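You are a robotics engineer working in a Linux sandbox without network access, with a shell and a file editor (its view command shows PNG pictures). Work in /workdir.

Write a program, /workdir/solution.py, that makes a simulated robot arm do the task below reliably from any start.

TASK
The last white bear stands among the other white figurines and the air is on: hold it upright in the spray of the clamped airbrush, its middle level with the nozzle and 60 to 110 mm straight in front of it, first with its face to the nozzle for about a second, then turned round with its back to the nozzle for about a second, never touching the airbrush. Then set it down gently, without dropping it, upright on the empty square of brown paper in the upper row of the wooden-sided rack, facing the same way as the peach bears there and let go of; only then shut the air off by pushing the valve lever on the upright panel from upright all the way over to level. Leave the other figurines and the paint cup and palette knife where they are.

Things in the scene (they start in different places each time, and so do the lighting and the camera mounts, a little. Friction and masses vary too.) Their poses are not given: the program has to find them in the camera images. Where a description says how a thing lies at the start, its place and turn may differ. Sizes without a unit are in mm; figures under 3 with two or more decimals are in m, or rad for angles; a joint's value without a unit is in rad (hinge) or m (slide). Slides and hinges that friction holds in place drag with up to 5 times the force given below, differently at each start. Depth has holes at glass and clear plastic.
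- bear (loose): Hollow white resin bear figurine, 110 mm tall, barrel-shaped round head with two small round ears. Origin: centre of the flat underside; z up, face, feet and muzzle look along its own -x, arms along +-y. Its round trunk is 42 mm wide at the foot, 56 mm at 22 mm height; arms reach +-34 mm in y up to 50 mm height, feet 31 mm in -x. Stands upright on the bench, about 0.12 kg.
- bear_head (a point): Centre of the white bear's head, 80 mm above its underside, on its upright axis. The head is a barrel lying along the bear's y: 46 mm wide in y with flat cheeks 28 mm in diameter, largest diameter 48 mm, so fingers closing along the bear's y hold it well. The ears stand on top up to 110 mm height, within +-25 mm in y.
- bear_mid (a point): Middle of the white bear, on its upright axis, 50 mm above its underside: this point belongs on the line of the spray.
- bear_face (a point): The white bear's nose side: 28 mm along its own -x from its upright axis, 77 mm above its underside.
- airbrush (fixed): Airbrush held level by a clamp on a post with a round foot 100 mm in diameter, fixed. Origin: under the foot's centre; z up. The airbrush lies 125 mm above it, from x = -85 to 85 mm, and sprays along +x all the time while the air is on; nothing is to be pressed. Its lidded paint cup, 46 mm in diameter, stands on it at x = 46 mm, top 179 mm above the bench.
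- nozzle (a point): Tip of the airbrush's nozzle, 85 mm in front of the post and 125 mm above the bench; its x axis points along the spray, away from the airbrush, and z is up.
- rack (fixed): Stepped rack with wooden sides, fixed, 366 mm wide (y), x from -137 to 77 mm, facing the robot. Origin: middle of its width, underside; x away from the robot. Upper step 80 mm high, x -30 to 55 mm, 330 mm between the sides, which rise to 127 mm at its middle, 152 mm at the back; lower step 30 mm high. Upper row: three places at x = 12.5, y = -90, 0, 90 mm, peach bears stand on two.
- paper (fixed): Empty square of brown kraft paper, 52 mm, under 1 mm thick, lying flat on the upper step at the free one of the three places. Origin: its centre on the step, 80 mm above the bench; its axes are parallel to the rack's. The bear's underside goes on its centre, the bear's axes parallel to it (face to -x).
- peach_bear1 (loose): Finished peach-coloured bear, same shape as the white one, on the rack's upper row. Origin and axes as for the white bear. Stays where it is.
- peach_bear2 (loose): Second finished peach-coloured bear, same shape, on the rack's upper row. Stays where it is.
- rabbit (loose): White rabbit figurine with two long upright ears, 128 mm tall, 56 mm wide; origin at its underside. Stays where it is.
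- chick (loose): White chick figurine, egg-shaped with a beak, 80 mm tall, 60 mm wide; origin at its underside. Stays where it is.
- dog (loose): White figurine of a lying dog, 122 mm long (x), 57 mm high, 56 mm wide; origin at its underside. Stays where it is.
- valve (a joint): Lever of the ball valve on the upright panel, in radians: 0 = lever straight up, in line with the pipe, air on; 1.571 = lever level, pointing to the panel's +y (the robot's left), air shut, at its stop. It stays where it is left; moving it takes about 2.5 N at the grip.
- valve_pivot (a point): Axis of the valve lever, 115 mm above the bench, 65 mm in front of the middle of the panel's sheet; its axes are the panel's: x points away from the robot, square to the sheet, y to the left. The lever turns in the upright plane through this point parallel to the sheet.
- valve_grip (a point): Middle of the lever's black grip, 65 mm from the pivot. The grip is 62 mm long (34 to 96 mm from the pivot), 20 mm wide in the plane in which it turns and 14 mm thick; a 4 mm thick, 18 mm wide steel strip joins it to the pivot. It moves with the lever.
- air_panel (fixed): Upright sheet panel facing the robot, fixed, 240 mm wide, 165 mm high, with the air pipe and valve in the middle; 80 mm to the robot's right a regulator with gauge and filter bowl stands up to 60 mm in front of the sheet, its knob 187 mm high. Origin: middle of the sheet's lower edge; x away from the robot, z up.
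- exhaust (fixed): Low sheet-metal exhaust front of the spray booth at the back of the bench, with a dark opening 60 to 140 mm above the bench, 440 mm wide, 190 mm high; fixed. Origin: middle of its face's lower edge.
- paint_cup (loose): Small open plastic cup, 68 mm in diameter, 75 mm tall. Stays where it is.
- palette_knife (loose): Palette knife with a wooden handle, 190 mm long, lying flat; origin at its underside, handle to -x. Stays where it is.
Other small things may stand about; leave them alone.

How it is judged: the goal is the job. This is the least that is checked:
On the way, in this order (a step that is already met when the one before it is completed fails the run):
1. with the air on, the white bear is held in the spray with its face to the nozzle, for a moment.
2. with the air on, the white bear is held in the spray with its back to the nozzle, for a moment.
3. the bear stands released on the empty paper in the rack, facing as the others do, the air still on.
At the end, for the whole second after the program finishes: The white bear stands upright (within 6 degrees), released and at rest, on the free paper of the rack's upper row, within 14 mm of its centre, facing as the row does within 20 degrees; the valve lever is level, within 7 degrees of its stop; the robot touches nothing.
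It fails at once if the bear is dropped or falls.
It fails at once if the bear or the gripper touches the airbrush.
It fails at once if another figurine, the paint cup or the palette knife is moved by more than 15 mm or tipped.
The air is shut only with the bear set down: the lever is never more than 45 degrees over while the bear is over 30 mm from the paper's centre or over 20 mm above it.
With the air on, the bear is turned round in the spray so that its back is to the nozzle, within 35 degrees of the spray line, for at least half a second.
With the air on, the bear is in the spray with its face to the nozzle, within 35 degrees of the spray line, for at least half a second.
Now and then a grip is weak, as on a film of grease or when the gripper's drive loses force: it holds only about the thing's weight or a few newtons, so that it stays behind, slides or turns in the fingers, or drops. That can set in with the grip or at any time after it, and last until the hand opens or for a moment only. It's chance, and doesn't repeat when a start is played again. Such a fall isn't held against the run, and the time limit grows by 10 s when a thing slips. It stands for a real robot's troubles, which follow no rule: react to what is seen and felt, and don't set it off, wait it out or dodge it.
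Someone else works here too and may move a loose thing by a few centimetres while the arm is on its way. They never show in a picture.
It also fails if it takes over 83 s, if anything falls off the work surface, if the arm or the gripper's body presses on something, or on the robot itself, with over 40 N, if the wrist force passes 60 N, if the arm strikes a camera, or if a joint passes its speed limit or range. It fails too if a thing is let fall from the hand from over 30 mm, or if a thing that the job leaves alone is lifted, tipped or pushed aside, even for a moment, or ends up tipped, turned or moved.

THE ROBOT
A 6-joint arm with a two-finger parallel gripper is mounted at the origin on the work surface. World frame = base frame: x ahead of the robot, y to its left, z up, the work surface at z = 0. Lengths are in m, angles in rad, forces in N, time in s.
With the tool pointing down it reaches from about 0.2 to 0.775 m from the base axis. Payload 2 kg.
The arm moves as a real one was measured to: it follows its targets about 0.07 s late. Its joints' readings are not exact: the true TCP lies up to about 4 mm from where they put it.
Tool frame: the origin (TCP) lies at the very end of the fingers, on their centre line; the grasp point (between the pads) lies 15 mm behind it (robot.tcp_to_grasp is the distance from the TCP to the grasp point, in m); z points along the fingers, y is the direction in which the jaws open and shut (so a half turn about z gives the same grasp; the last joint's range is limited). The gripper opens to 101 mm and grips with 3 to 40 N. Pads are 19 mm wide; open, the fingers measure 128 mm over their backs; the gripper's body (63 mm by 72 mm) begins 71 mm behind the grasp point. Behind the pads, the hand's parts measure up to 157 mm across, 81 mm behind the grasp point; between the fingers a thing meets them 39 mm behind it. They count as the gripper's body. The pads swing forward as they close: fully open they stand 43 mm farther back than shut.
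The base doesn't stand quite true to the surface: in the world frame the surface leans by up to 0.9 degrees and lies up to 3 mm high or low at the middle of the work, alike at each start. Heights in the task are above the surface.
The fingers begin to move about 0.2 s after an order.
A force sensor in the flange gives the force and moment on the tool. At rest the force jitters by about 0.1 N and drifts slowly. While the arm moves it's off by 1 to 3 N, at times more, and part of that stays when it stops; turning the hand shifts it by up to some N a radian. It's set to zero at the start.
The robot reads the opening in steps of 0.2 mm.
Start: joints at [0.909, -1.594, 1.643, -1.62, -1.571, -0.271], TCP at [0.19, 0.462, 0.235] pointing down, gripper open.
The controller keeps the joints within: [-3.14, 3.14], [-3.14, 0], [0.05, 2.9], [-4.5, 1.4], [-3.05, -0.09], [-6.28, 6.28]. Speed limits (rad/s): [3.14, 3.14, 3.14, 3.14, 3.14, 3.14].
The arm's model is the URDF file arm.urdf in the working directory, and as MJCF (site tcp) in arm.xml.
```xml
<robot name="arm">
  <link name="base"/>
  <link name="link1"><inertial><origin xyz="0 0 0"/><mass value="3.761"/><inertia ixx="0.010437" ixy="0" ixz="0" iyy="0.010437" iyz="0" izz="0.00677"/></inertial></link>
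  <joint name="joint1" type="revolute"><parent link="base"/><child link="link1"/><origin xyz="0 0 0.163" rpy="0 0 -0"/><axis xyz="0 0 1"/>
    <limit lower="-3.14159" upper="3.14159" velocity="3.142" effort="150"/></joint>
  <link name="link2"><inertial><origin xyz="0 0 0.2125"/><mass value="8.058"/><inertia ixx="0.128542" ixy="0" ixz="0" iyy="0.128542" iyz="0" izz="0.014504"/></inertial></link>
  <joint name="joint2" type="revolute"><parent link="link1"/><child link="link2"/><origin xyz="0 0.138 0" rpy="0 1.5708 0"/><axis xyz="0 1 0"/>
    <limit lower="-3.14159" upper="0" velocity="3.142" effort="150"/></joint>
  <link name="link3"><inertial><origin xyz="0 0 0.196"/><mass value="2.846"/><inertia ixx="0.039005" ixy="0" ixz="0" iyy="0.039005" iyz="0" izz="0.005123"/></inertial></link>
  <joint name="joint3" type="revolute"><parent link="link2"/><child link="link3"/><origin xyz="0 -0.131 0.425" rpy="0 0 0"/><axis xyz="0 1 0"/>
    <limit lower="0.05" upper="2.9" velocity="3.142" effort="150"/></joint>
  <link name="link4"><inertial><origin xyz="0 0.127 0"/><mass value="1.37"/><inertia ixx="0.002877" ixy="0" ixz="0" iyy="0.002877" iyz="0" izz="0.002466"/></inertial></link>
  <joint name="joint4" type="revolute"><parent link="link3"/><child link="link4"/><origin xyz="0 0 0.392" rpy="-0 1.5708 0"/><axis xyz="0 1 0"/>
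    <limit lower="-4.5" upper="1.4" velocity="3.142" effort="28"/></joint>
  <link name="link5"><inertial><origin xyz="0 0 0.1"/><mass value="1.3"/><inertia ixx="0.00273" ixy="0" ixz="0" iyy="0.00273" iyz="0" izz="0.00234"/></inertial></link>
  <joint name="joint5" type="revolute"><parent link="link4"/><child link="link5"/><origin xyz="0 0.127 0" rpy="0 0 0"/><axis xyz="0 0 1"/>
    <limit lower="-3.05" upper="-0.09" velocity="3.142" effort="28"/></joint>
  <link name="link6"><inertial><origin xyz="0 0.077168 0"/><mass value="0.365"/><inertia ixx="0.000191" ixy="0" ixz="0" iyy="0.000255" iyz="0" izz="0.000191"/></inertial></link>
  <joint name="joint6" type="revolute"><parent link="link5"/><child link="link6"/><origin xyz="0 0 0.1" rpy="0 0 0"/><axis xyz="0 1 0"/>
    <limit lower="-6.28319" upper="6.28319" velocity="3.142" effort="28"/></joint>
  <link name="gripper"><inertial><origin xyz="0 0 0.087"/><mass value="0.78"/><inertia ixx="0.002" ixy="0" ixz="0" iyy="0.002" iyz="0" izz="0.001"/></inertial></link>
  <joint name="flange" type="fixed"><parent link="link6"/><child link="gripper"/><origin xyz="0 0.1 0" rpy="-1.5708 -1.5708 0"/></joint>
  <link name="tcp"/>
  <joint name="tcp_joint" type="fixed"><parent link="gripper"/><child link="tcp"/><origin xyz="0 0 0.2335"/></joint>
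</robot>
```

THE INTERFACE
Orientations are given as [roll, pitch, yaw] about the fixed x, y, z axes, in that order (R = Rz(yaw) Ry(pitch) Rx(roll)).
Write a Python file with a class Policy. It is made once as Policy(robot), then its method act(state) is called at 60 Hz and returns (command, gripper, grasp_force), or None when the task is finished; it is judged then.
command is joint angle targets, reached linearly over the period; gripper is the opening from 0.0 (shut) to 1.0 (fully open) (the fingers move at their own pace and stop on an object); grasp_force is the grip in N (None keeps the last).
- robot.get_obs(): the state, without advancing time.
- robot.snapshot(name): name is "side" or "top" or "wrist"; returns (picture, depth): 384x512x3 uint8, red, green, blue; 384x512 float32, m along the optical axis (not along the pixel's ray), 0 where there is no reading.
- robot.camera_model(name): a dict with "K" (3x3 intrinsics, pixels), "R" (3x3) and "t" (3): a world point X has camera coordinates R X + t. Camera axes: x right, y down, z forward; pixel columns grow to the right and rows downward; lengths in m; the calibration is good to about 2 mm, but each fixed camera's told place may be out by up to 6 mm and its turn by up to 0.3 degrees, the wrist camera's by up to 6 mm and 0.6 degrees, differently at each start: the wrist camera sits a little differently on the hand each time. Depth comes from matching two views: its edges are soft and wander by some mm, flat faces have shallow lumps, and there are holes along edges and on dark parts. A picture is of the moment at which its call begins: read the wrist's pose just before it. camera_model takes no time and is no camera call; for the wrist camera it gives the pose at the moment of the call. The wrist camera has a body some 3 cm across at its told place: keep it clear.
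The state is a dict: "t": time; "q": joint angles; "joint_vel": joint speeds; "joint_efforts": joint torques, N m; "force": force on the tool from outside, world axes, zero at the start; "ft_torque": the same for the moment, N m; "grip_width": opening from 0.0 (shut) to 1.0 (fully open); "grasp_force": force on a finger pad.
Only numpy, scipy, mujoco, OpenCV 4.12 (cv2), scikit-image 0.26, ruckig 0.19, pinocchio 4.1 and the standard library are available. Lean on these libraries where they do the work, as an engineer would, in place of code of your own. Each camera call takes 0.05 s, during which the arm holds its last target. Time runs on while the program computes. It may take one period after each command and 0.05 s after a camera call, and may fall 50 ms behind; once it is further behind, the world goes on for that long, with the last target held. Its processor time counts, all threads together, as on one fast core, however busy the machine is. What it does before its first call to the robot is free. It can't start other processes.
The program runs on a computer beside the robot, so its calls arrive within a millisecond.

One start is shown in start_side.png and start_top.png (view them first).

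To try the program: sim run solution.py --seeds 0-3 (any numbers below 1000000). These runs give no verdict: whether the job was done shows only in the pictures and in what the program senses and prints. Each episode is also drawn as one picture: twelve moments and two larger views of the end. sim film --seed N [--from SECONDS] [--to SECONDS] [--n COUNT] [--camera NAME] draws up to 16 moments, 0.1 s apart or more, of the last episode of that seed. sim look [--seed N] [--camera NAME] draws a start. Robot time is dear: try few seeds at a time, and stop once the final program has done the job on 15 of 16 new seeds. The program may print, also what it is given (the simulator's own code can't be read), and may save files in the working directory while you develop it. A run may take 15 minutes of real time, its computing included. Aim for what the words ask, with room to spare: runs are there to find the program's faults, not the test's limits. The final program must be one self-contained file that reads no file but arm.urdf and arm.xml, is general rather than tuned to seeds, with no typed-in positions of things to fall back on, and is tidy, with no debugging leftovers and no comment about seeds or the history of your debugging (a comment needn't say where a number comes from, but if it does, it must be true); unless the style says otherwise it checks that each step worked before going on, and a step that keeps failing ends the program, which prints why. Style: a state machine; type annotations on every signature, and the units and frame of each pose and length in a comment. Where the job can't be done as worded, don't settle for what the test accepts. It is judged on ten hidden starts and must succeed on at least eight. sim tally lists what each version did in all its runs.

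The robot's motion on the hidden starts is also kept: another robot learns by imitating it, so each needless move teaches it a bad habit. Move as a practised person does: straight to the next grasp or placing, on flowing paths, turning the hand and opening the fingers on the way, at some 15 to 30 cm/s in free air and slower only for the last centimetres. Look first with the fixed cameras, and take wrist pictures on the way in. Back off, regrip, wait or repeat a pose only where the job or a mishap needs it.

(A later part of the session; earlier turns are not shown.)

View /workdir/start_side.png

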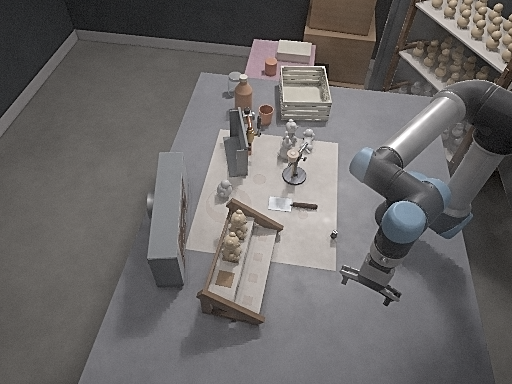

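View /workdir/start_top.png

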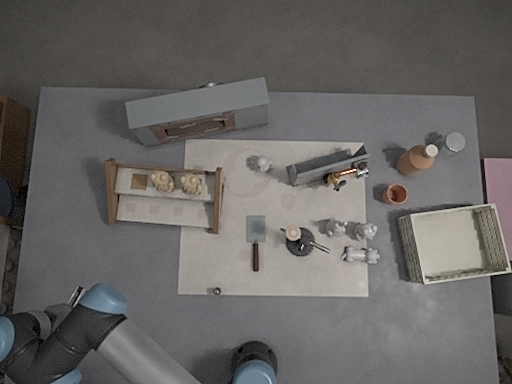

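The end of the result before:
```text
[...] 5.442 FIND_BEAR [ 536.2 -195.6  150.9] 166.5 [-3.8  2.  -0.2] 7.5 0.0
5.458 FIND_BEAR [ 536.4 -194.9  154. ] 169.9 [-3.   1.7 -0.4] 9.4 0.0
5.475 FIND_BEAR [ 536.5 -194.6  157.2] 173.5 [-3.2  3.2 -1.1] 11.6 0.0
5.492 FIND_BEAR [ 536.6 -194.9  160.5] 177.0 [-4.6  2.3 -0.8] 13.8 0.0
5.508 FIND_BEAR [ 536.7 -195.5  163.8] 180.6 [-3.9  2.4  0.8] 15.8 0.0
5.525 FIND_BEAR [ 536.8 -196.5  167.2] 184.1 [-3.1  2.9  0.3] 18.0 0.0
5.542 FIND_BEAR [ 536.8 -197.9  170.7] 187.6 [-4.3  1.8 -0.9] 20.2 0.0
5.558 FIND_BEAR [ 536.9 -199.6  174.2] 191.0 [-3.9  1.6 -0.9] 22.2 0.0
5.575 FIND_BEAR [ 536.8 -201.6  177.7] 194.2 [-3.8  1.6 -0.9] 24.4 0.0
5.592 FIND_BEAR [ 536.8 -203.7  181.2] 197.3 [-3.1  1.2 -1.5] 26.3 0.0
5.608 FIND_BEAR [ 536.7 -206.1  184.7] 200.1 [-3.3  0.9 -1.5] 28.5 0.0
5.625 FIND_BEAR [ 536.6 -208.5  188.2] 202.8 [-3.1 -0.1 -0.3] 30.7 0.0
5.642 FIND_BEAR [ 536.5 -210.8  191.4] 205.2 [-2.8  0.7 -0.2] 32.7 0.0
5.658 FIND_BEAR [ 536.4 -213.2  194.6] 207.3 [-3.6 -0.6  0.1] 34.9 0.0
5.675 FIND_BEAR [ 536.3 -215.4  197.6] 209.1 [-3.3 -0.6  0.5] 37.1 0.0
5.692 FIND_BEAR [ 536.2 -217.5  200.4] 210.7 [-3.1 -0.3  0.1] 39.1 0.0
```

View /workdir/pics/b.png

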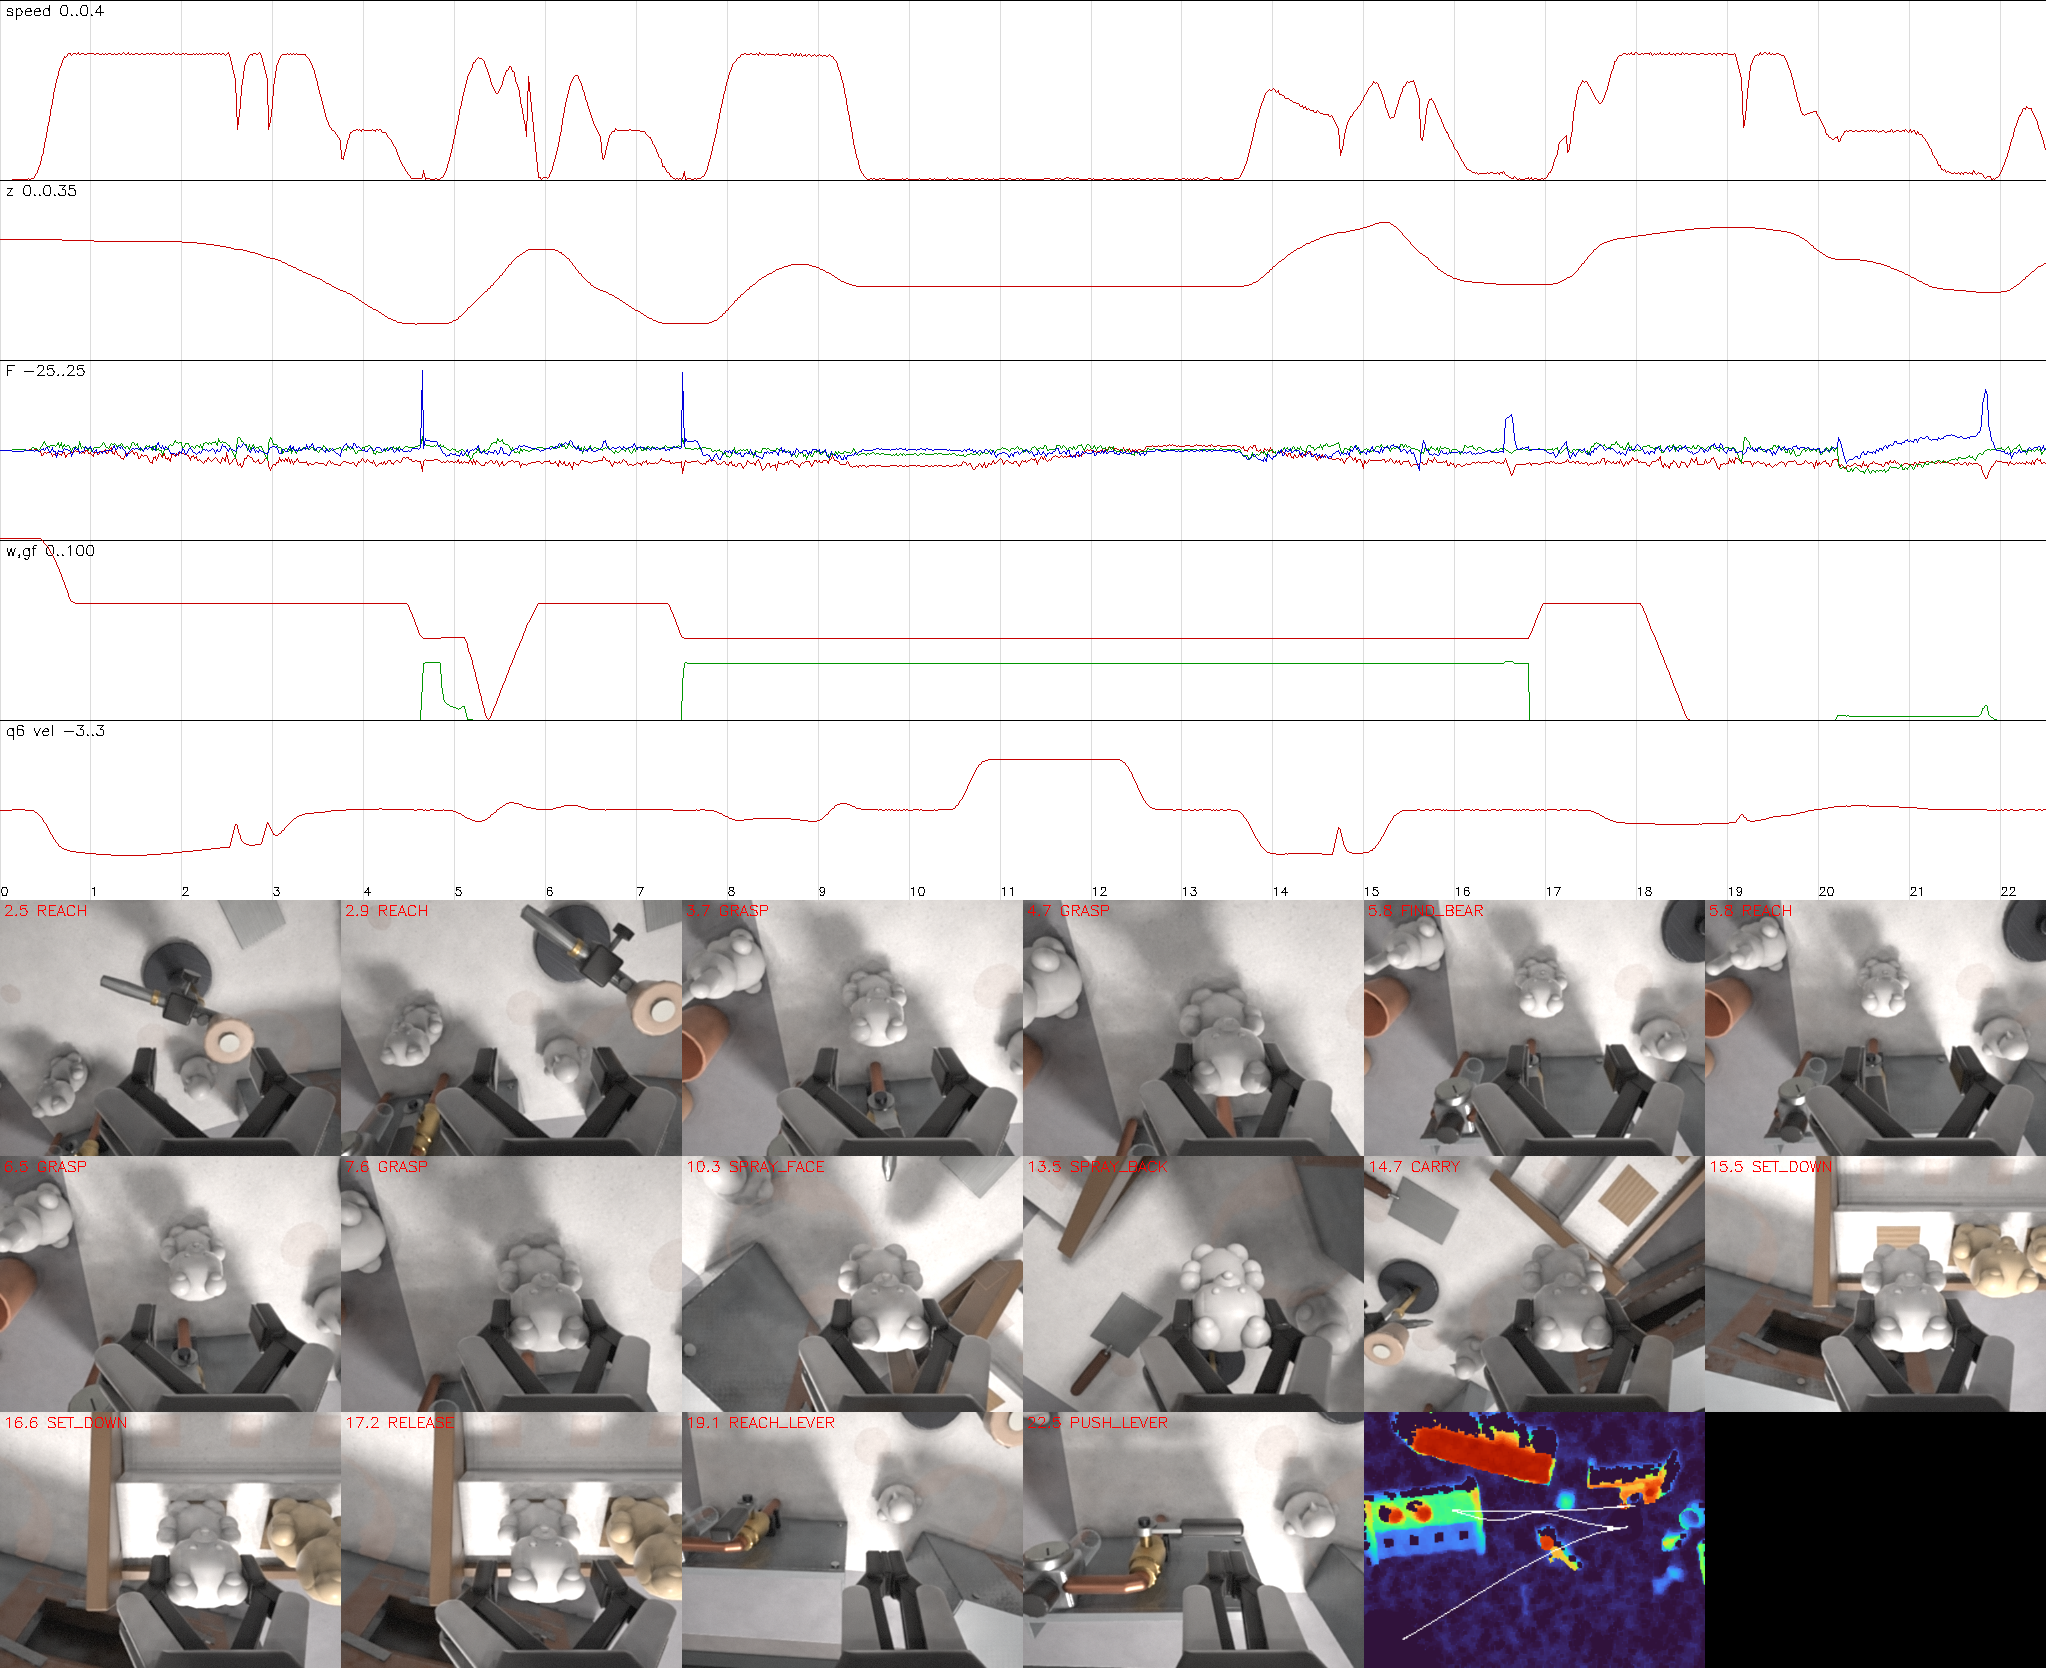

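```bash
cd /workdir; cp solution.py dev/v2.py; python - <<'E'
exec(open('dev/ed.py').read())
cut("class State(Enum):","Steps =",'''class State(Enum):
    SURVEY = auto()
    REACH = auto()
    DESCEND = auto()
    CLOSE = auto()
    SPRAY_FACE = auto()
    SPRAY_BACK = auto()
    CARRY = auto()
    SET_DOWN = auto()
    RELEASE = auto()
    REACH_LEVER = auto()
    PUSH_LEVER = auto()
    PARK = auto()       # only after a mishap
    FIND_BEAR = auto()  # only after a mishap
    DONE = auto()


''')
rep('''    """The bear is no longer between the fingers."""
''','''    """The bear is no longer between the fingers."""


class WeakGrip(Exception):
    """The pads have lost force, or the bear has moved between them."""
''')
rep("HANGING = [0, 1, 2, 4, 5]                         # between the pads it can also swing about its y","LOOSE = [0, 1, 2, 3, 4, 5]                        # held or fallen, it can also tilt")
rep("LIFT = 0.025 ","LIFT = 0.035 ")
rep('''def to_world(''','''def is_upright(thing: Array) -> bool:
    """Whether a frame stands rather than lies."""
    return tilt_of(thing) < 0.3


def to_world(''')
rep('''class Motion:''','''    def wrist_at(self, start: Array, goal: Array, q: Array) -> Array | None:
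        """Centres (world, m) of the wrist's housings after moving from pose start at joints q to pose goal, if it can."""
        for pose in np.linspace(start, goal, 7):
            q = self.joints(pose, q)
        low, high = self.model.jnt_range.T
        if np.linalg.norm(self.tool(q)[:3, 3] - goal[:3]) > 0.001 or np.any((q < low + 0.25) | (q > high - 0.25)):
            return None
        return self.data.xpos[4:7].copy()


class Motion:''')
t=t.replace("        return q\n\n\n    def wrist_at","        return q\n\n    def wrist_at")
cut("    def matches(","    def track(",'''    def matches(self, points: Array, bear: Array) -> bool:
        """Whether wrist-camera points (m) show a bear, head and trunk, at this frame."""
        near = self.around(points, bear, 1000)
        heights = to_local(bear, near)[:, 2]
        return min(np.sum(heights > 0.065), 3 * np.sum(heights < 0.055)) > 90 and self.share(near, bear, 0.0025) > 0.78

''')
rep('''            tops = tops[~head]
        return None
''','''            tops = tops[~head]
        return None

    def search_fallen(self, points: Array) -> Array | None:
        """Frame of a bear that lies on its side, back or face, from the wrist-camera points (m) of it alone."""
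        sample = thinned(points, 350)
        centre = sample.mean(axis=0)
        length = np.linalg.svd((sample - centre)[:, :2], full_matrices=False)[2][0]
        fits = []
        for heading in np.arctan2(length[1], length[0]) + np.array([0, np.pi]):
            for roll in np.arange(8) * np.pi / 4:
                bear = frame(centre - [0, 0, 0.018])
                bear[:3, :3] = Rotation.from_euler("ZYZ", [heading, np.pi / 2, roll]).as_matrix()
                fits.append(self.fit(sample, bear @ frame(-BEAR_MID), LOOSE, (0.01, 0.008, 0.005, 0.004, 0.003, 0.002, 0.002)))
        return self.track(points, max(fits, key=lambda fit: self.share(sample, fit, 0.002)), LOOSE)
''')
rep('''    def peaks(''','''    def free_spots(self, near: Array) -> Array:
        """World x, y (m) of bare bench with room to stand the bear, the closest to a world point first."""
        bare = cv2.distanceTransform((cv2.blur(self.height, (3, 3)) < 0.011).view(np.uint8), cv2.DIST_L2, 5) * self.CELL
        radius = np.linalg.norm(self.grid, axis=-1)
        spots = self.grid[::3, ::3][((bare > 0.05) & (radius > 0.35) & (radius < REACH - 0.1))[::3, ::3]]
        return spots[np.argsort(np.linalg.norm(spots - near[:2], axis=1))]

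    def newcomer(self, points: Array) -> Array:
        """Mask of the largest cluster among points (world x, y, height above the bench; m) that stands above the map."""
        cells = np.clip(self.cells(points), 0, np.array(self.SHAPE) - 1)
        new = points[:, 2] > cv2.dilate(self.height, np.ones((3, 3)))[tuple(cells.T)] + 0.012
        taken = np.zeros(self.SHAPE, bool)
        taken[tuple(cells[new].T)] = True
        labels = ndimage.label(ndimage.binary_dilation(taken))[0][tuple(cells.T)]
        return new & (labels == np.argmax(np.bincount(labels[new], minlength=1)))

    def peaks(''')
cut("class Policy:","    def lever_pose(",'''class Policy:
    """State machine; each state is a generator that yields once per period and returns the next state."""

    def __init__(self, robot: Any) -> None:
        cv2.setNumThreads(1)
        self.robot = robot
        self.arm = Arm()
        self.shape = BearShape()
        self.steps = self.run()
        self.phase = State.SURVEY
        self.failures: dict[str, int] = {}

        self.state: dict[str, Any] = {}               # the latest readings
        self.tool = np.eye(4)                         # tool frame by the joints' readings
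        self.width = self.opening = STROKE            # measured and ordered finger gap, m
        self.forces: deque[Array] = deque(maxlen=24)  # latest readings, world axes, N
        self.camera_error = np.zeros(3)               # tool frame, m
        self.q: Array                                 # joint targets
        self.motion: Motion

        self.map: HeightMap
        self.bench = 0.0                              # world z of the bench, m
        self.airbrush = self.rack = self.paper = self.panel = np.eye(4)  # frames, set by the survey
        self.airbrush_seen = self.paper_seen = False  # whether the wrist camera has measured them
        self.lever = 0.0                              # angle from upright

        self.bear = np.eye(4)                         # the bear's frame where it last rested
        self.others: list[Array] = []                 # frames of further things that might be the bear
        self.grip = np.zeros(5)                       # pose in which to grasp it
        self.held: Array | None = None                # the bear's frame in the tool frame while it is held
        self.weak = False                             # whether the present grip has been found weak
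        self.parking: Array | None = None             # frame at which to stand it for a new grip
        self.to_spray = [State.SPRAY_FACE, State.SPRAY_BACK]

    def act(self, state: dict[str, Any]) -> tuple[Array, float, float] | None:
        """One control period."""
        self.state = state
        self.tool = self.arm.tool(state["q"])
        self.width = state["grip_width"] * STROKE
        self.forces.append(np.asarray(state["force"]))
        try:
            next(self.steps)
        except StopIteration:
            return None
        except GiveUp as reason:
            print(f"Giving up: {reason}.")
            return None
        self.q = self.arm.joints(self.motion.step(), self.q)
        return self.q, self.opening / STROKE, GRIP_FORCE

    def run(self) -> Steps:
        """Go through the states until the job is done."""
        handlers = {
            State.SURVEY: self.survey, State.REACH: self.reach, State.DESCEND: self.descend, State.CLOSE: self.close,
            State.SPRAY_FACE: self.spray, State.SPRAY_BACK: self.spray, State.CARRY: self.carry,
            State.SET_DOWN: self.set_down, State.RELEASE: self.release, State.REACH_LEVER: self.reach_lever,
            State.PUSH_LEVER: self.push_lever, State.PARK: self.park, State.FIND_BEAR: self.find_bear}
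        self.q = np.array(self.state["q"])
        self.motion = Motion(pose_of(self.tool, self.q[0] - self.q[5]))
        while self.phase is not State.DONE:
            try:
                self.phase = yield from handlers[self.phase]()
            except BearLost:
                self.failed("the bear slipped out of the fingers")
                self.bear = frame(to_world(self.tool, self.held[:3, 3]) * [1, 1, 0] + [0, 0, self.bench])
                self.phase = State.FIND_BEAR
            except WeakGrip:
                self.failed("the grip is weak")
                self.weak = True
                self.phase = self.phase if self.phase is State.SET_DOWN else State.PARK
        print("Done: the bear is sprayed and racked, and the air is off.")

    # ------------------------------------------------------------ waiting and sensing

    def failed(self, what: str) -> None:
        """Note a mishap; end the program if it keeps happening."""
        self.failures[what] = self.failures.get(what, 0) + 1
        print(f"{self.state['t']:.1f} s: {what}.")
        if self.failures[what] >= MAX_TRIES:
            raise GiveUp(f"{what}, {MAX_TRIES} times")

    def until(self, condition: Callable[[], bool], timeout: float = np.inf) -> Steps:
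        """Let the motion run until the condition holds (True) or timeout (s) passes (False), minding the grip."""
        end = self.state["t"] + timeout
        while not condition():
            if self.state["t"] >= end:
                return False
            yield
            if self.held is not None and self.width < HELD_WIDTHS[0]:
                raise BearLost
            if self.held is not None and not self.weak and self.state["grasp_force"] < GRIP_FORCE / 2:
                raise WeakGrip
        return True

    def pause(self, time: float) -> Steps:
        """Let time (s) pass."""
        yield from self.until(lambda: False, time)

    def halt(self) -> None:
        """Stop where the arm is now."""
        self.motion.stop_at(pose_of(self.tool, self.motion.command[3]))

    def distance(self, point: Array) -> float:
        """Level distance (m) from the TCP to a world point."""
        return float(np.linalg.norm(self.tool[:2, 3] - point[:2]))

    def force(self, newest: int = 3) -> Array:
        """Mean of the newest force readings (world axes, N)."""
        return np.mean(list(self.forces)[-newest:], axis=0)

    def force_rise(self) -> Array:
        """Change of the force (world axes, N) over the last third of a second."""
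        return self.force(2) - np.mean(list(self.forces)[:10], axis=0)

    def in_view(self, points: Array, max_range: float, last_row: float) -> bool:
        """Whether world points (m) lie within max_range (m) and in the wrist picture, above last_row (the fingers)."""
        model = self.robot.camera_model("wrist")
        image = (points @ model["R"].T + model["t"]) @ model["K"].T
        inside = within(image[:, :2] / image[:, 2:], (30, 15), (482, last_row))
        return bool(np.all(inside & (image[:, 2] < max_range)))

    def look(self) -> tuple[View, Array, Array]:
        """Take a wrist picture; returns it, its world points (m) other than the hand's, and the white ones."""
        self.tool = self.arm.tool(self.robot.get_obs()["q"])
        view = View(self.robot, "wrist", self.tool[:3, :3] @ self.camera_error)
        points, colours = view.cloud(2, 0.01)
        x, y, z = to_local(self.tool, points).T
        body = (np.abs(x) < 0.045) & (np.abs(y) < 0.085) & (z < -0.06)
        fingers = (np.abs(x) < 0.02) & (np.abs(np.abs(y) - self.width / 2 - 0.016) < 0.019) & (z < 0.003)
        scene = ~(body | fingers)
        return view, points[scene], points[scene & is_white(colours)]

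    def measure_hold(self, white: Array) -> bool:
        """Update the bear's place in the hand from a wrist picture's white points (m); True if it has moved."""
        for slide, swing in ((0, 0), (0.015, 0), (0.005, 0.5), (0.005, -0.5)):
            swung = frame(BEAR_HEAD - [0, 0, slide])
            swung[:3, :3] = Rotation.from_euler("y", swing).as_matrix()
            bear = self.shape.track(white, self.tool @ self.held @ swung @ frame(-BEAR_HEAD), LOOSE)
            if bear is not None:
                change = np.linalg.inv(self.tool @ self.held) @ bear
                moved = np.linalg.norm(change[:3, 3]) > 0.004 or tilt_of(change) > 0.05 or abs(yaw_of(change)) > 0.1
                if moved:
                    self.held = self.held @ change
                return moved
        self.failed("the bear is not seen in the fingers")
        return False

    def check_hold(self, white: Array) -> None:
        """Raise WeakGrip when a wrist picture's white points (m) first show that the bear has moved in the hand."""
        if self.measure_hold(white) and not self.weak:
            raise WeakGrip

    # ------------------------------------------------------------ planning

    def room(self, paths: Array, turns: Array, headroom: float = HEADROOM) -> Array:
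        """Sideways room (m) of the hand along paths of TCP positions (world, m) with their yaws and pitches.

        Things that come within headroom (m) from below count too.
        """
        parts = hand_parts(min(self.opening, OPENING) if self.held is None else self.width, self.held)
        turned = Rotation.from_euler("xyz", np.column_stack([np.full(len(turns), np.pi), turns[:, ::-1]])).as_matrix()
        offsets = (turned @ parts[:, :3].T).transpose(0, 2, 1) - [0, 0, self.bench + headroom]
        return (self.map.room_at(paths[..., None, :] + offsets) - parts[:, 3]).min(axis=-1)

    def slanted_room(self, pose: Array) -> float:
        """Sideways room (m) of the hand and the wrist in a steeply pitched pose; negative if it cannot be taken."""
        wrist = self.arm.wrist_at(self.motion.command, pose, self.q)
        if wrist is None or to_world(tool_at(pose), CAMERA)[2] < self.bench + 0.07:
            return -1.0
        return min(self.room(pose[None, :3], pose[None, 3:], 0.008)[0],
                   self.map.room_at(wrist - [0, 0, self.bench + WRIST_RADIUS]).min() - WRIST_RADIUS)

    def way_to(self, goal: Array, lift: float = 0.0, via: Array | None = None) -> list[Leg]:
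        """Legs from the lead pose straight up by lift (m) and on to the goal pose, passing over via (world x, y, m)."""
        start = raised(self.motion.lead, lift)
        return [(start, 1.5 * NEAR), *route(start, goal, self.room, via)]

    def grasp_pose(self, bear: Array) -> Array:
        """Pose with the bear's head between the pads."""
        def gripping(yaw: float, lean: float) -> Array:
            pose = np.r_[to_world(bear, BEAR_HEAD), yaw % (2 * np.pi), lean]
            return pose + np.r_[GRASP_DEPTH * tool_at(pose)[:3, 2], 0, 0]

        if is_upright(bear):
            # Pads on the cheeks and the camera on the robot's side; the hand leans only if room is short.
            yaw = yaw_of(bear) + np.pi * (np.cos(yaw_of(bear)) > 0)
            poses = np.array([gripping(yaw, lean) for lean in (0, 0.12, -0.12, 0.24, -0.24, 0.36)])
            room = np.minimum(self.room(poses[:, :3], poses[:, 3:], 0.005), 0.012)
            return poses[np.argmax(room - 0.012 * np.abs(poses[:, 4]))]

        # A fallen bear is taken slantwise from beyond its ears, so that a like slant the other way stands it up.
        heading = np.arctan2(bear[1, 2], bear[0, 2])
        poses = [gripping(heading + np.pi * (side < 0), side * lean) for lean in (0.8, 0.65, 0.5) for side in (-1, 1)]
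        pose = max(poses, key=lambda pose: min(self.slanted_room(pose), 0.008))
        if self.slanted_room(pose) < -0.004:
            raise GiveUp("the fallen bear lies where the hand cannot get at it")
        return pose

    def over_grip(self) -> Array:
        """Pose from which the hand comes straight down to the grasp."""
        return raised(self.grip, HOVER if is_upright(self.bear) else 1.6 * HOVER)

    def adopt(self, bear: Array, points: Array | None = None) -> None:
        """Take a new frame for the resting bear, add a wrist picture's points (m) to the map and plan the grasp."""
        if points is not None:
            others = (points[:, 2] > self.bench + 0.04) & (self.shape.gaps(to_local(bear, points))[0] > 0.012)
            self.map.insert(points[others] - [0, 0, self.bench])
        if is_upright(bear):
            self.map.clear(bear[:3, 3], bear[2, 3] - self.bench)
        self.map.refresh([(RACK_BLOCKS, self.rack, 0.0), (PANEL_BLOCKS, self.panel, 0.006),
                          (AIRBRUSH_BLOCKS, self.airbrush, 0.008)])
        self.bear = bear
        self.grip = self.grasp_pose(bear)

    def find_near(self, white: Array) -> Array | None:
        """The resting bear's frame, if a wrist picture's white points (m) show it near where it was."""
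        if is_upright(self.bear):
            return self.shape.search(white, self.bear[:3, 3])
        return self.shape.track(white, self.bear, LOOSE)

    def pose_holding(self, bear: Array, near_yaw: float) -> Array:
        """Pose that puts the held bear at the given frame, with the yaw that lies nearest near_yaw."""
        return pose_of(bear @ np.linalg.inv(self.held), near_yaw)

    # ------------------------------------------------------------ states

    def survey(self) -> Steps:
        """Find everything with the fixed cameras and calibrate the wrist camera on the fingertips."""
        self.camera_error = wrist_camera_error(View(self.robot, "wrist"), self.tool)
        points, white = bench_cloud(View(self.robot, "top"))
        side_white = bench_cloud(View(self.robot, "side"))[1]
        self.map = HeightMap(points)
        self.rack = self.map.locate("rack", RACK_BLOCKS, 0.75)
        self.airbrush = self.map.locate("airbrush", AIRBRUSH_BLOCKS, np.pi)
        self.panel = self.map.locate("valve panel", PANEL_BLOCKS, 0.75)

        on_rack = to_local(self.rack, points)
        heights = [np.median(on_rack[within(on_rack[:, :2] - place[:2], (-0.02, -0.02), (0.02, 0.02)), 2]) for place in PLACES]
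        if min(heights) > 0.1:
            raise GiveUp("no place in the rack's upper row is free")
        self.paper = self.rack @ frame(PLACES[int(np.argmin(heights))])

        self.others = self.shape.rank(self.map.peaks(), [white, side_white])
        if not self.others:
            raise GiveUp("no white bear stands on the bench")
        self.adopt(self.others.pop(0))
        yield
        return State.REACH

    def reach(self) -> Steps:
        """Go to above the bear, passing over the airbrush and measuring both on the way."""
        via = None if self.airbrush_seen else self.airbrush[:2, 3] + [0.02, 0]
        self.motion.follow(self.way_to(self.over_grip(), via=via))

        def airbrush_shows() -> bool:
            return not self.airbrush_seen and self.in_view(to_world(self.airbrush, AIRBRUSH_OUTLINE), 0.40, 258)

        def bear_shows() -> bool:
            return self.distance(self.grip) < 0.17 and self.in_view(to_world(self.bear, BEAR_OUTLINE), 0.5, 235)

        while True:
            yield from self.until(lambda: self.motion.arrived() or airbrush_shows() or self.airbrush_seen and bear_shows())
            arrived = self.motion.arrived()
            seek_bear = arrived or bear_shows()
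            _, points, white = self.look()
            airbrush = None if self.airbrush_seen else measure_airbrush(points, self.airbrush)
            if airbrush is not None:
                self.airbrush, self.airbrush_seen, self.bench = airbrush, True, airbrush[2, 3]
            if self.airbrush_seen or seek_bear:
                self.opening = OPENING
            bear = self.find_near(white) if seek_bear and self.airbrush_seen else None
            if bear is not None:
                yield
                self.adopt(bear, points)
                yield
                self.motion.follow(self.way_to(self.over_grip()))
                return State.DESCEND
            if not arrived:
                yield from self.pause(0.2)
            elif not self.airbrush_seen:
                self.failed("the airbrush is not seen")
                self.motion.follow(self.way_to(np.r_[via, self.bench + 0.27, np.pi, 0]))
            elif self.distance(self.grip) > 0.02:
                return State.REACH
            else:
                self.failed("the bear is not below the hand")
                self.map.insert(points[points[:, 2] > self.bench + 0.04] - [0, 0, self.bench] if self.others else points[:0])
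                if not self.others:
                    return State.FIND_BEAR
                self.adopt(self.others.pop(0))
                return State.REACH

    def descend(self) -> Steps:
        """Come down round the head, with a last look just above the ears."""
        self.others = []
        while True:
            self.motion.legs.append((self.grip, NEAR))
            yield from self.until(lambda: len(self.motion.legs) < 2 and self.motion.lead[2] < self.grip[2] + 0.04)
            _, points, white = self.look()
            bear = self.shape.track(white, self.bear, STANDING if is_upright(self.bear) else LOOSE)
            if bear is not None and np.linalg.norm(to_world(bear, BEAR_HEAD) - to_world(self.bear, BEAR_HEAD)) < 0.005:
                break
            self.halt()
            self.failed("the bear is no longer where it was")
            yield
            bear = self.find_near(white)
            if bear is None:
                return State.FIND_BEAR
            self.adopt(bear, points)
            self.motion.follow([(raised(self.grip, HOVER - 0.01), 1.5 * NEAR)])
        self.grip = pose_of(bear @ np.linalg.inv(self.bear) @ tool_at(self.grip), self.grip[3])
        self.bear = bear
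        self.motion.follow([(self.grip, NEAR)])
        yield from self.until(lambda: self.motion.arrived(0.006) or self.force_rise()[2] > 8)
        if self.motion.arrived(0.006):
            return State.CLOSE
        self.halt()
        self.failed("the hand met something on the way down")
        return State.FIND_BEAR

    def close(self) -> Steps:
        """Close the fingers and check that the head is between them."""
        self.opening = 0.0
        yield from self.until(lambda: self.width < HELD_WIDTHS[1] and self.state["grasp_force"] > 0.8 * GRIP_FORCE, 0.8)
        yield from self.pause(0.05)
        if not HELD_WIDTHS[0] < self.width < HELD_WIDTHS[1]:
            self.failed("the fingers did not close on the bear's head")
            return State.FIND_BEAR
        self.held, self.weak, self.parking = np.linalg.inv(self.tool) @ self.bear, False, None
        self.measure_hold(self.look()[2])
        if not is_upright(self.bear):
            return State.PARK
        return self.to_spray[0] if self.to_spray else State.CARRY

    def spray(self) -> Steps:
        """Hold the bear upright in front of the nozzle, face or back to it, for SPRAY_TIME."""
        facing = np.pi * (self.phase is State.SPRAY_BACK)
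        spots = [self.airbrush @ frame(NOZZLE + [reach, 0, 0] - BEAR_MID, facing) for reach in SPRAY_RANGES]
        spot = max(spots, key=lambda spot: min(self.map.room_at(spot[:3, 3] - [0, 0, self.bench + 0.01]), BEAR_RADIUS + 0.02))

        # The hand's yaw stays within a half turn of pi, which keeps the last joint inside its range.
        goal = self.pose_holding(spot, np.pi)
        if np.linalg.norm(to_world(self.tool, self.held[:3, 3]) - spot[:3, 3]) < 0.015:
            turns = np.linspace(self.motion.lead[3] - goal[3], 0, 13)[1:]
            self.motion.follow((self.pose_holding(spot @ frame((0, 0, 0), turn), goal[3] + turn), NEAR) for turn in turns)
        else:
            self.motion.follow(self.way_to(goal, LIFT))
        yield from self.until(self.motion.arrived)
        end = self.state["t"] + SPRAY_TIME - 0.2
        self.check_hold(self.look()[2])
        while self.state["t"] < end:
            yield from self.pause(0.2)
            self.check_hold(self.look()[2])
        bear = self.tool @ self.held
        if np.linalg.norm(to_world(bear, BEAR_MID) - to_world(spot, BEAR_MID)) > 0.008 or tilt_of(bear) > 0.1:
            self.failed("the bear is not in the spray")
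            return self.phase
        self.to_spray.pop(0)
        return self.to_spray[0] if self.to_spray else State.CARRY

    def carry(self) -> Steps:
        """Take the bear to above the free paper, measuring the paper on the way in."""
        def over_paper() -> Array:
            return self.pose_holding(self.paper @ frame((0, 0, RACK_CLEARANCE)), np.pi)

        def paper_shows() -> bool:
            return self.distance(self.paper[:3, 3]) < 0.15 and self.in_view(to_world(self.paper, PAPER_OUTLINE), 0.48, 220)

        resting = np.linalg.norm(to_world(self.tool, self.held[:3, 3]) - self.bear[:3, 3]) < 0.01
        self.motion.follow(self.way_to(over_paper(), LIFT * resting))
        while not self.paper_seen:
            yield from self.until(lambda: paper_shows() or self.motion.arrived())
            view, points, white = self.look()
            paper = measure_paper(view, points, self.paper)
            if paper is not None:
                self.paper, self.paper_seen = paper, True
                yield
                self.motion.follow(self.way_to(over_paper()))
            elif self.motion.arrived():
                # Step aside so that the held bear no longer hides the paper from the camera.
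                self.failed("the paper is not seen")
                self.motion.follow([(over_paper() - np.r_[0.05 * self.tool[:2, 0], 0, 0, 0], NEAR)])
                yield from self.until(self.motion.arrived)
            else:
                yield from self.pause(0.15)
            self.check_hold(white) if paper is None else None
        yield from self.until(lambda: not self.motion.legs)
        return State.SET_DOWN

    def set_down(self) -> Steps:
        """Lower the bear onto the paper, or the parking place, and feel for the surface."""
        place = self.paper if self.parking is None else self.parking

        def gap() -> float:
            return to_world(self.tool, self.held[:3, 3])[2] - place[2, 3]

        def lower() -> None:
            pose = self.pose_holding(place, self.motion.lead[3])
            height = self.motion.lead[2] - pose[2]
            stages = [(max(height - 0.01, 0.035), 2 * NEAR), (0.035, 2 * NEAR), (0.008, NEAR),
                      (-0.002 if self.weak else -0.008, CREEP)]
            self.motion.follow((raised(pose, level), speed) for level, speed in stages if level < max(height, 0))

        def touched() -> bool:
            return self.motion.arrived() or self.force_rise()[2] > (3.0 if gap() < 0.005 else 7.0)

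        lower()
        for level in (0.1, 0.07, 0.045, 0.025) if self.weak else (0.07,):
            if gap() > level:
                yield from self.until(lambda: gap() < level or touched())
                before = self.held
                if not touched():
                    self.check_hold(self.look()[2])
                if self.held is not before:
                    lower()
        yield from self.until(touched)
        self.halt()

        # A bear that gives way in a weak grip is not felt, so the picture decides whether it stands.
        self.measure_hold(self.look()[2])
        bear = self.tool @ self.held
        if gap() < 0.004 and tilt_of(bear) < 0.1 and np.linalg.norm(bear[:2, 3] - place[:2, 3]) < 0.008:
            return State.RELEASE
        self.failed("the bear did not come down squarely")
        self.motion.follow([(raised(self.motion.lead, 0.012), NEAR),
                            (self.pose_holding(place @ frame((0, 0, 0.015)), self.motion.lead[3]), NEAR)])
        yield from self.until(self.motion.arrived)
        return State.SET_DOWN

    def release(self) -> Steps:
        """Let go and check that the bear stands as it should; a parked bear is then gripped afresh."""
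        bear = self.tool @ self.held
        self.bear, self.held, self.opening = frame(bear[:3, 3], yaw_of(bear)), None, OPENING
        if not (yield from self.until(lambda: self.width > OPENING - 0.01, 2.0)):
            raise GiveUp("the fingers do not open")
        if self.parking is not None:
            yield from self.pause(0.1)
            bear = self.shape.track(self.look()[2], self.bear, STANDING)
            if bear is not None:
                self.adopt(bear)
                if np.all(np.abs(self.grip - self.motion.lead) < [0.012, 0.012, 0.03, 0.2, 0.4]):
                    self.motion.follow([(self.grip, NEAR)])
                    yield from self.until(lambda: self.motion.arrived(0.002))
                    return State.CLOSE
            return State.FIND_BEAR

        start = self.tool[2, 3]
        self.motion.follow([(raised(self.motion.lead, HOVER), 2 * NEAR)])
        yield from self.until(lambda: self.tool[2, 3] > start + 0.005)
        bear = self.shape.track(self.look()[2], self.bear, STANDING)
        if bear is not None:
            error = np.linalg.inv(self.paper) @ bear
            if np.linalg.norm(error[:3, 3]) < 0.010 and abs(yaw_of(error)) < 0.2:
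                yield from self.until(lambda: not self.motion.legs)
                return State.REACH_LEVER
        self.failed("the bear does not stand right on the paper")
        return State.FIND_BEAR

    def park(self) -> Steps:
        """Make for the nearest place where a weakly held or fallen bear can be stood up for a new grip."""
        bear = self.tool @ self.held
        if is_upright(self.bear) and np.linalg.norm(bear[:3, 3] - self.bear[:3, 3]) < 0.03:
            self.halt()
            self.parking = frame((*bear[:2, 3], self.bear[2, 3]), yaw_of(bear))
            return State.SET_DOWN
        if is_upright(self.bear) and not self.to_spray and within(to_local(self.rack, bear[:3, 3]), (-0.17, -0.2, 0), (0.12, 0.2, 1)):
            return State.CARRY

        ahead = tool_at(self.motion.lead) @ self.held
        spots = self.map.free_spots(to_world(ahead, BEAR_HEAD))
        if is_upright(self.bear):
            self.parking = frame((*spots[0], self.bench), yaw_of(ahead))
            goal = self.pose_holding(self.parking @ frame((0, 0, 0.035)), self.motion.lead[3])
            self.motion.follow(self.way_to(goal))
        else:
            places = [frame((*spot, self.bench), yaw) for spot in spots[:180:30] for yaw in np.arange(12) * np.pi / 6]
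            places.sort(key=lambda place: np.linalg.norm((self.pose_holding(place, np.pi) - self.motion.lead)[:4] * [1, 1, 0, 0.06]))
            self.parking = next((place for place in places if self.slanted_room(self.pose_holding(place, np.pi)) > 0.012), None)
            if self.parking is None:
                raise GiveUp("there is no room to stand the fallen bear up")
            self.motion.follow(self.way_to(self.pose_holding(self.parking @ frame((0, 0, 0.09)), np.pi), 0.15))
        yield from self.until(lambda: not self.motion.legs)
        return State.SET_DOWN

    def find_bear(self) -> Steps:
        """After a mishap, open the hand, rise and look for the bear, first close below and then more widely."""
        self.held, self.opening = None, OPENING
        rise = max(self.bear[2, 3] + 0.17 - self.motion.command[2], 0.02)
        self.motion.follow([(raised(self.motion.command, rise), 2 * NEAR)])
        yield from self.until(self.motion.arrived)
        for shift in (None, (0, 0), (0.12, 0), (-0.1, 0)):
            if shift is not None:
                self.motion.follow(self.way_to(np.r_[self.bear[:2, 3] + shift, self.bench + 0.3, np.pi, 0]))
                yield from self.until(self.motion.arrived)
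            yield from self.until(lambda: self.width > OPENING - 0.002, 1.0)
            _, points, white = self.look()
            bear = self.shape.search(white, self.bear[:3, 3])
            new = white[self.map.newcomer(white - [0, 0, self.bench])]
            if bear is None and len(new) > 200:
                foot = np.r_[np.median(new[:, :2], axis=0), np.percentile(new[:, 2], 99) - BEAR_TOP]
                bear = self.shape.search(white, foot)
                bear = self.shape.search_fallen(new) if bear is None else bear
            if bear is not None:
                self.adopt(bear, points)
                self.motion.follow(self.way_to(self.over_grip()))
                return State.DESCEND
        raise GiveUp("the bear is nowhere to be seen")

''')
rep('''                self.map.insert(points[points[:, 2] > self.bench + 0.04] - [0, 0, self.bench] if self.others else points[:0])
                if not self.others:
                    return State.FIND_BEAR
                self.adopt(self.others.pop(0))
''','''                if not self.others:
                    return State.FIND_BEAR
                self.adopt(self.others.pop(0), points)
''')
rep("            self.check_hold(white) if paper is None else None\n","")
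rep("view, points, white = self.look()\n            paper","view, points, _ = self.look()\n            paper")
rep("GRIP_FORCE = 30.0","WRIST_RADIUS = 0.065                              # of the wrist joints' housings\nGRIP_FORCE = 30.0")
rep("AIRBRUSH_OUTLINE = np.array([[-0.085, 0, 0.125], NOZZLE, LID + [0.025, 0, 0]])","AIRBRUSH_OUTLINE = np.array([[-0.07, 0, 0.13], *(LID + [[0.023, 0, 0], [0, 0.023, 0], [0, -0.023, 0]])])")
done()
E
cd dev; cat > t3.py <<'E'
import sys,os,time;sys.path.insert(0,'/workdir');os.chdir('/workdir')
from u import *
import solution as S
d0=load(0);T0=fk(d0['state']['q']);m0=d0['wrist'][2];C=np.eye(4);C[:3,:3]=m0['R'];C[:3,3]=m0['t'];C=C@T0
class R:
    def __init__(s,d): s.d=d;s.T=None
    def camera_model(s,n):
        if s.T is None: return s.d[n][2]
        X=C@np.linalg.inv(s.T);return dict(K=m0['K'],R=X[:3,:3],t=X[:3,3])
    def snapshot(s,n): return s.d[n][:2]
for s in range(16):
    d=load(s);r=R(d);p=S.Policy(r);p.act(d['state']);p.motion.follow(p.way_to(p.over_grip(),via=p.airbrush[:2,3]+[.02,0]));o='';k=0
    while not p.motion.arrived():
        r.T=p.tool=S.tool_at(p.motion.step());k+=1
        a=p.in_view(S.to_world(p.airbrush,S.AIRBRUSH_OUTLINE),.4,258);b=p.distance(p.grip)<.17 and p.in_view(S.to_world(p.bear,S.BEAR_OUTLINE),.5,235)
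        if k%2==0:o+='.ABX'[a+2*b]
    print('%2d'%s,o[-62:])
E
python t3.py
```

```text
 0 ..............................AAAAAAAAAAA....BBBBBBBBBBBBBBBBB
 1 ............................AAAAAAAAAXXXXXBBBBBBBBBBBBBBBBBBBB
 2 .........................................AAAAA.BBBBBBBBBBBBBBB
 3 ..............AAAAAAAAA................BBBBBBBBBBBBBBBBBBBBBBB
 4 ..................................AAAAAAAAAAXXXBBBBBBBBBBBBBBB
 5 ...........................AAAAAAAAAAAAAXXXXBBBBBBBBBBBBBBBBBB
 6 ................................AAAAAAXXXBBBBBBBBBBBBBBBBBBBBB
 7 ..............................AAAAAAA.....BBBBBBBBBBBBBBBBBBBB
 8 ......................................AAAAAA......BBBBBBBBBBBB
 9 .....................................BBBBBBBBBBBBBBBBBBBBBBBBB
10 .................................AAAAAAAAAAAA.BBBBBBBBBBBBBBBB
11 ..........................AAAAAAAAAAAXXXXXBBBBBBBBBBBBBBBBBBBB
12 ............................AAAAAAAAAAAAA..BBBBBBBBBBBBBBBBBBB
13 .......................................BBBBBBBBBBBBBBBBBBBBBBB
14 ........................AAAAAAAAAAAAAAXXXXBBBBBBBBBBBBBBBBBBBB
15 ...............................AAAAAAAAXXXXXXXBBBBBBBBBBBBBBBB
```

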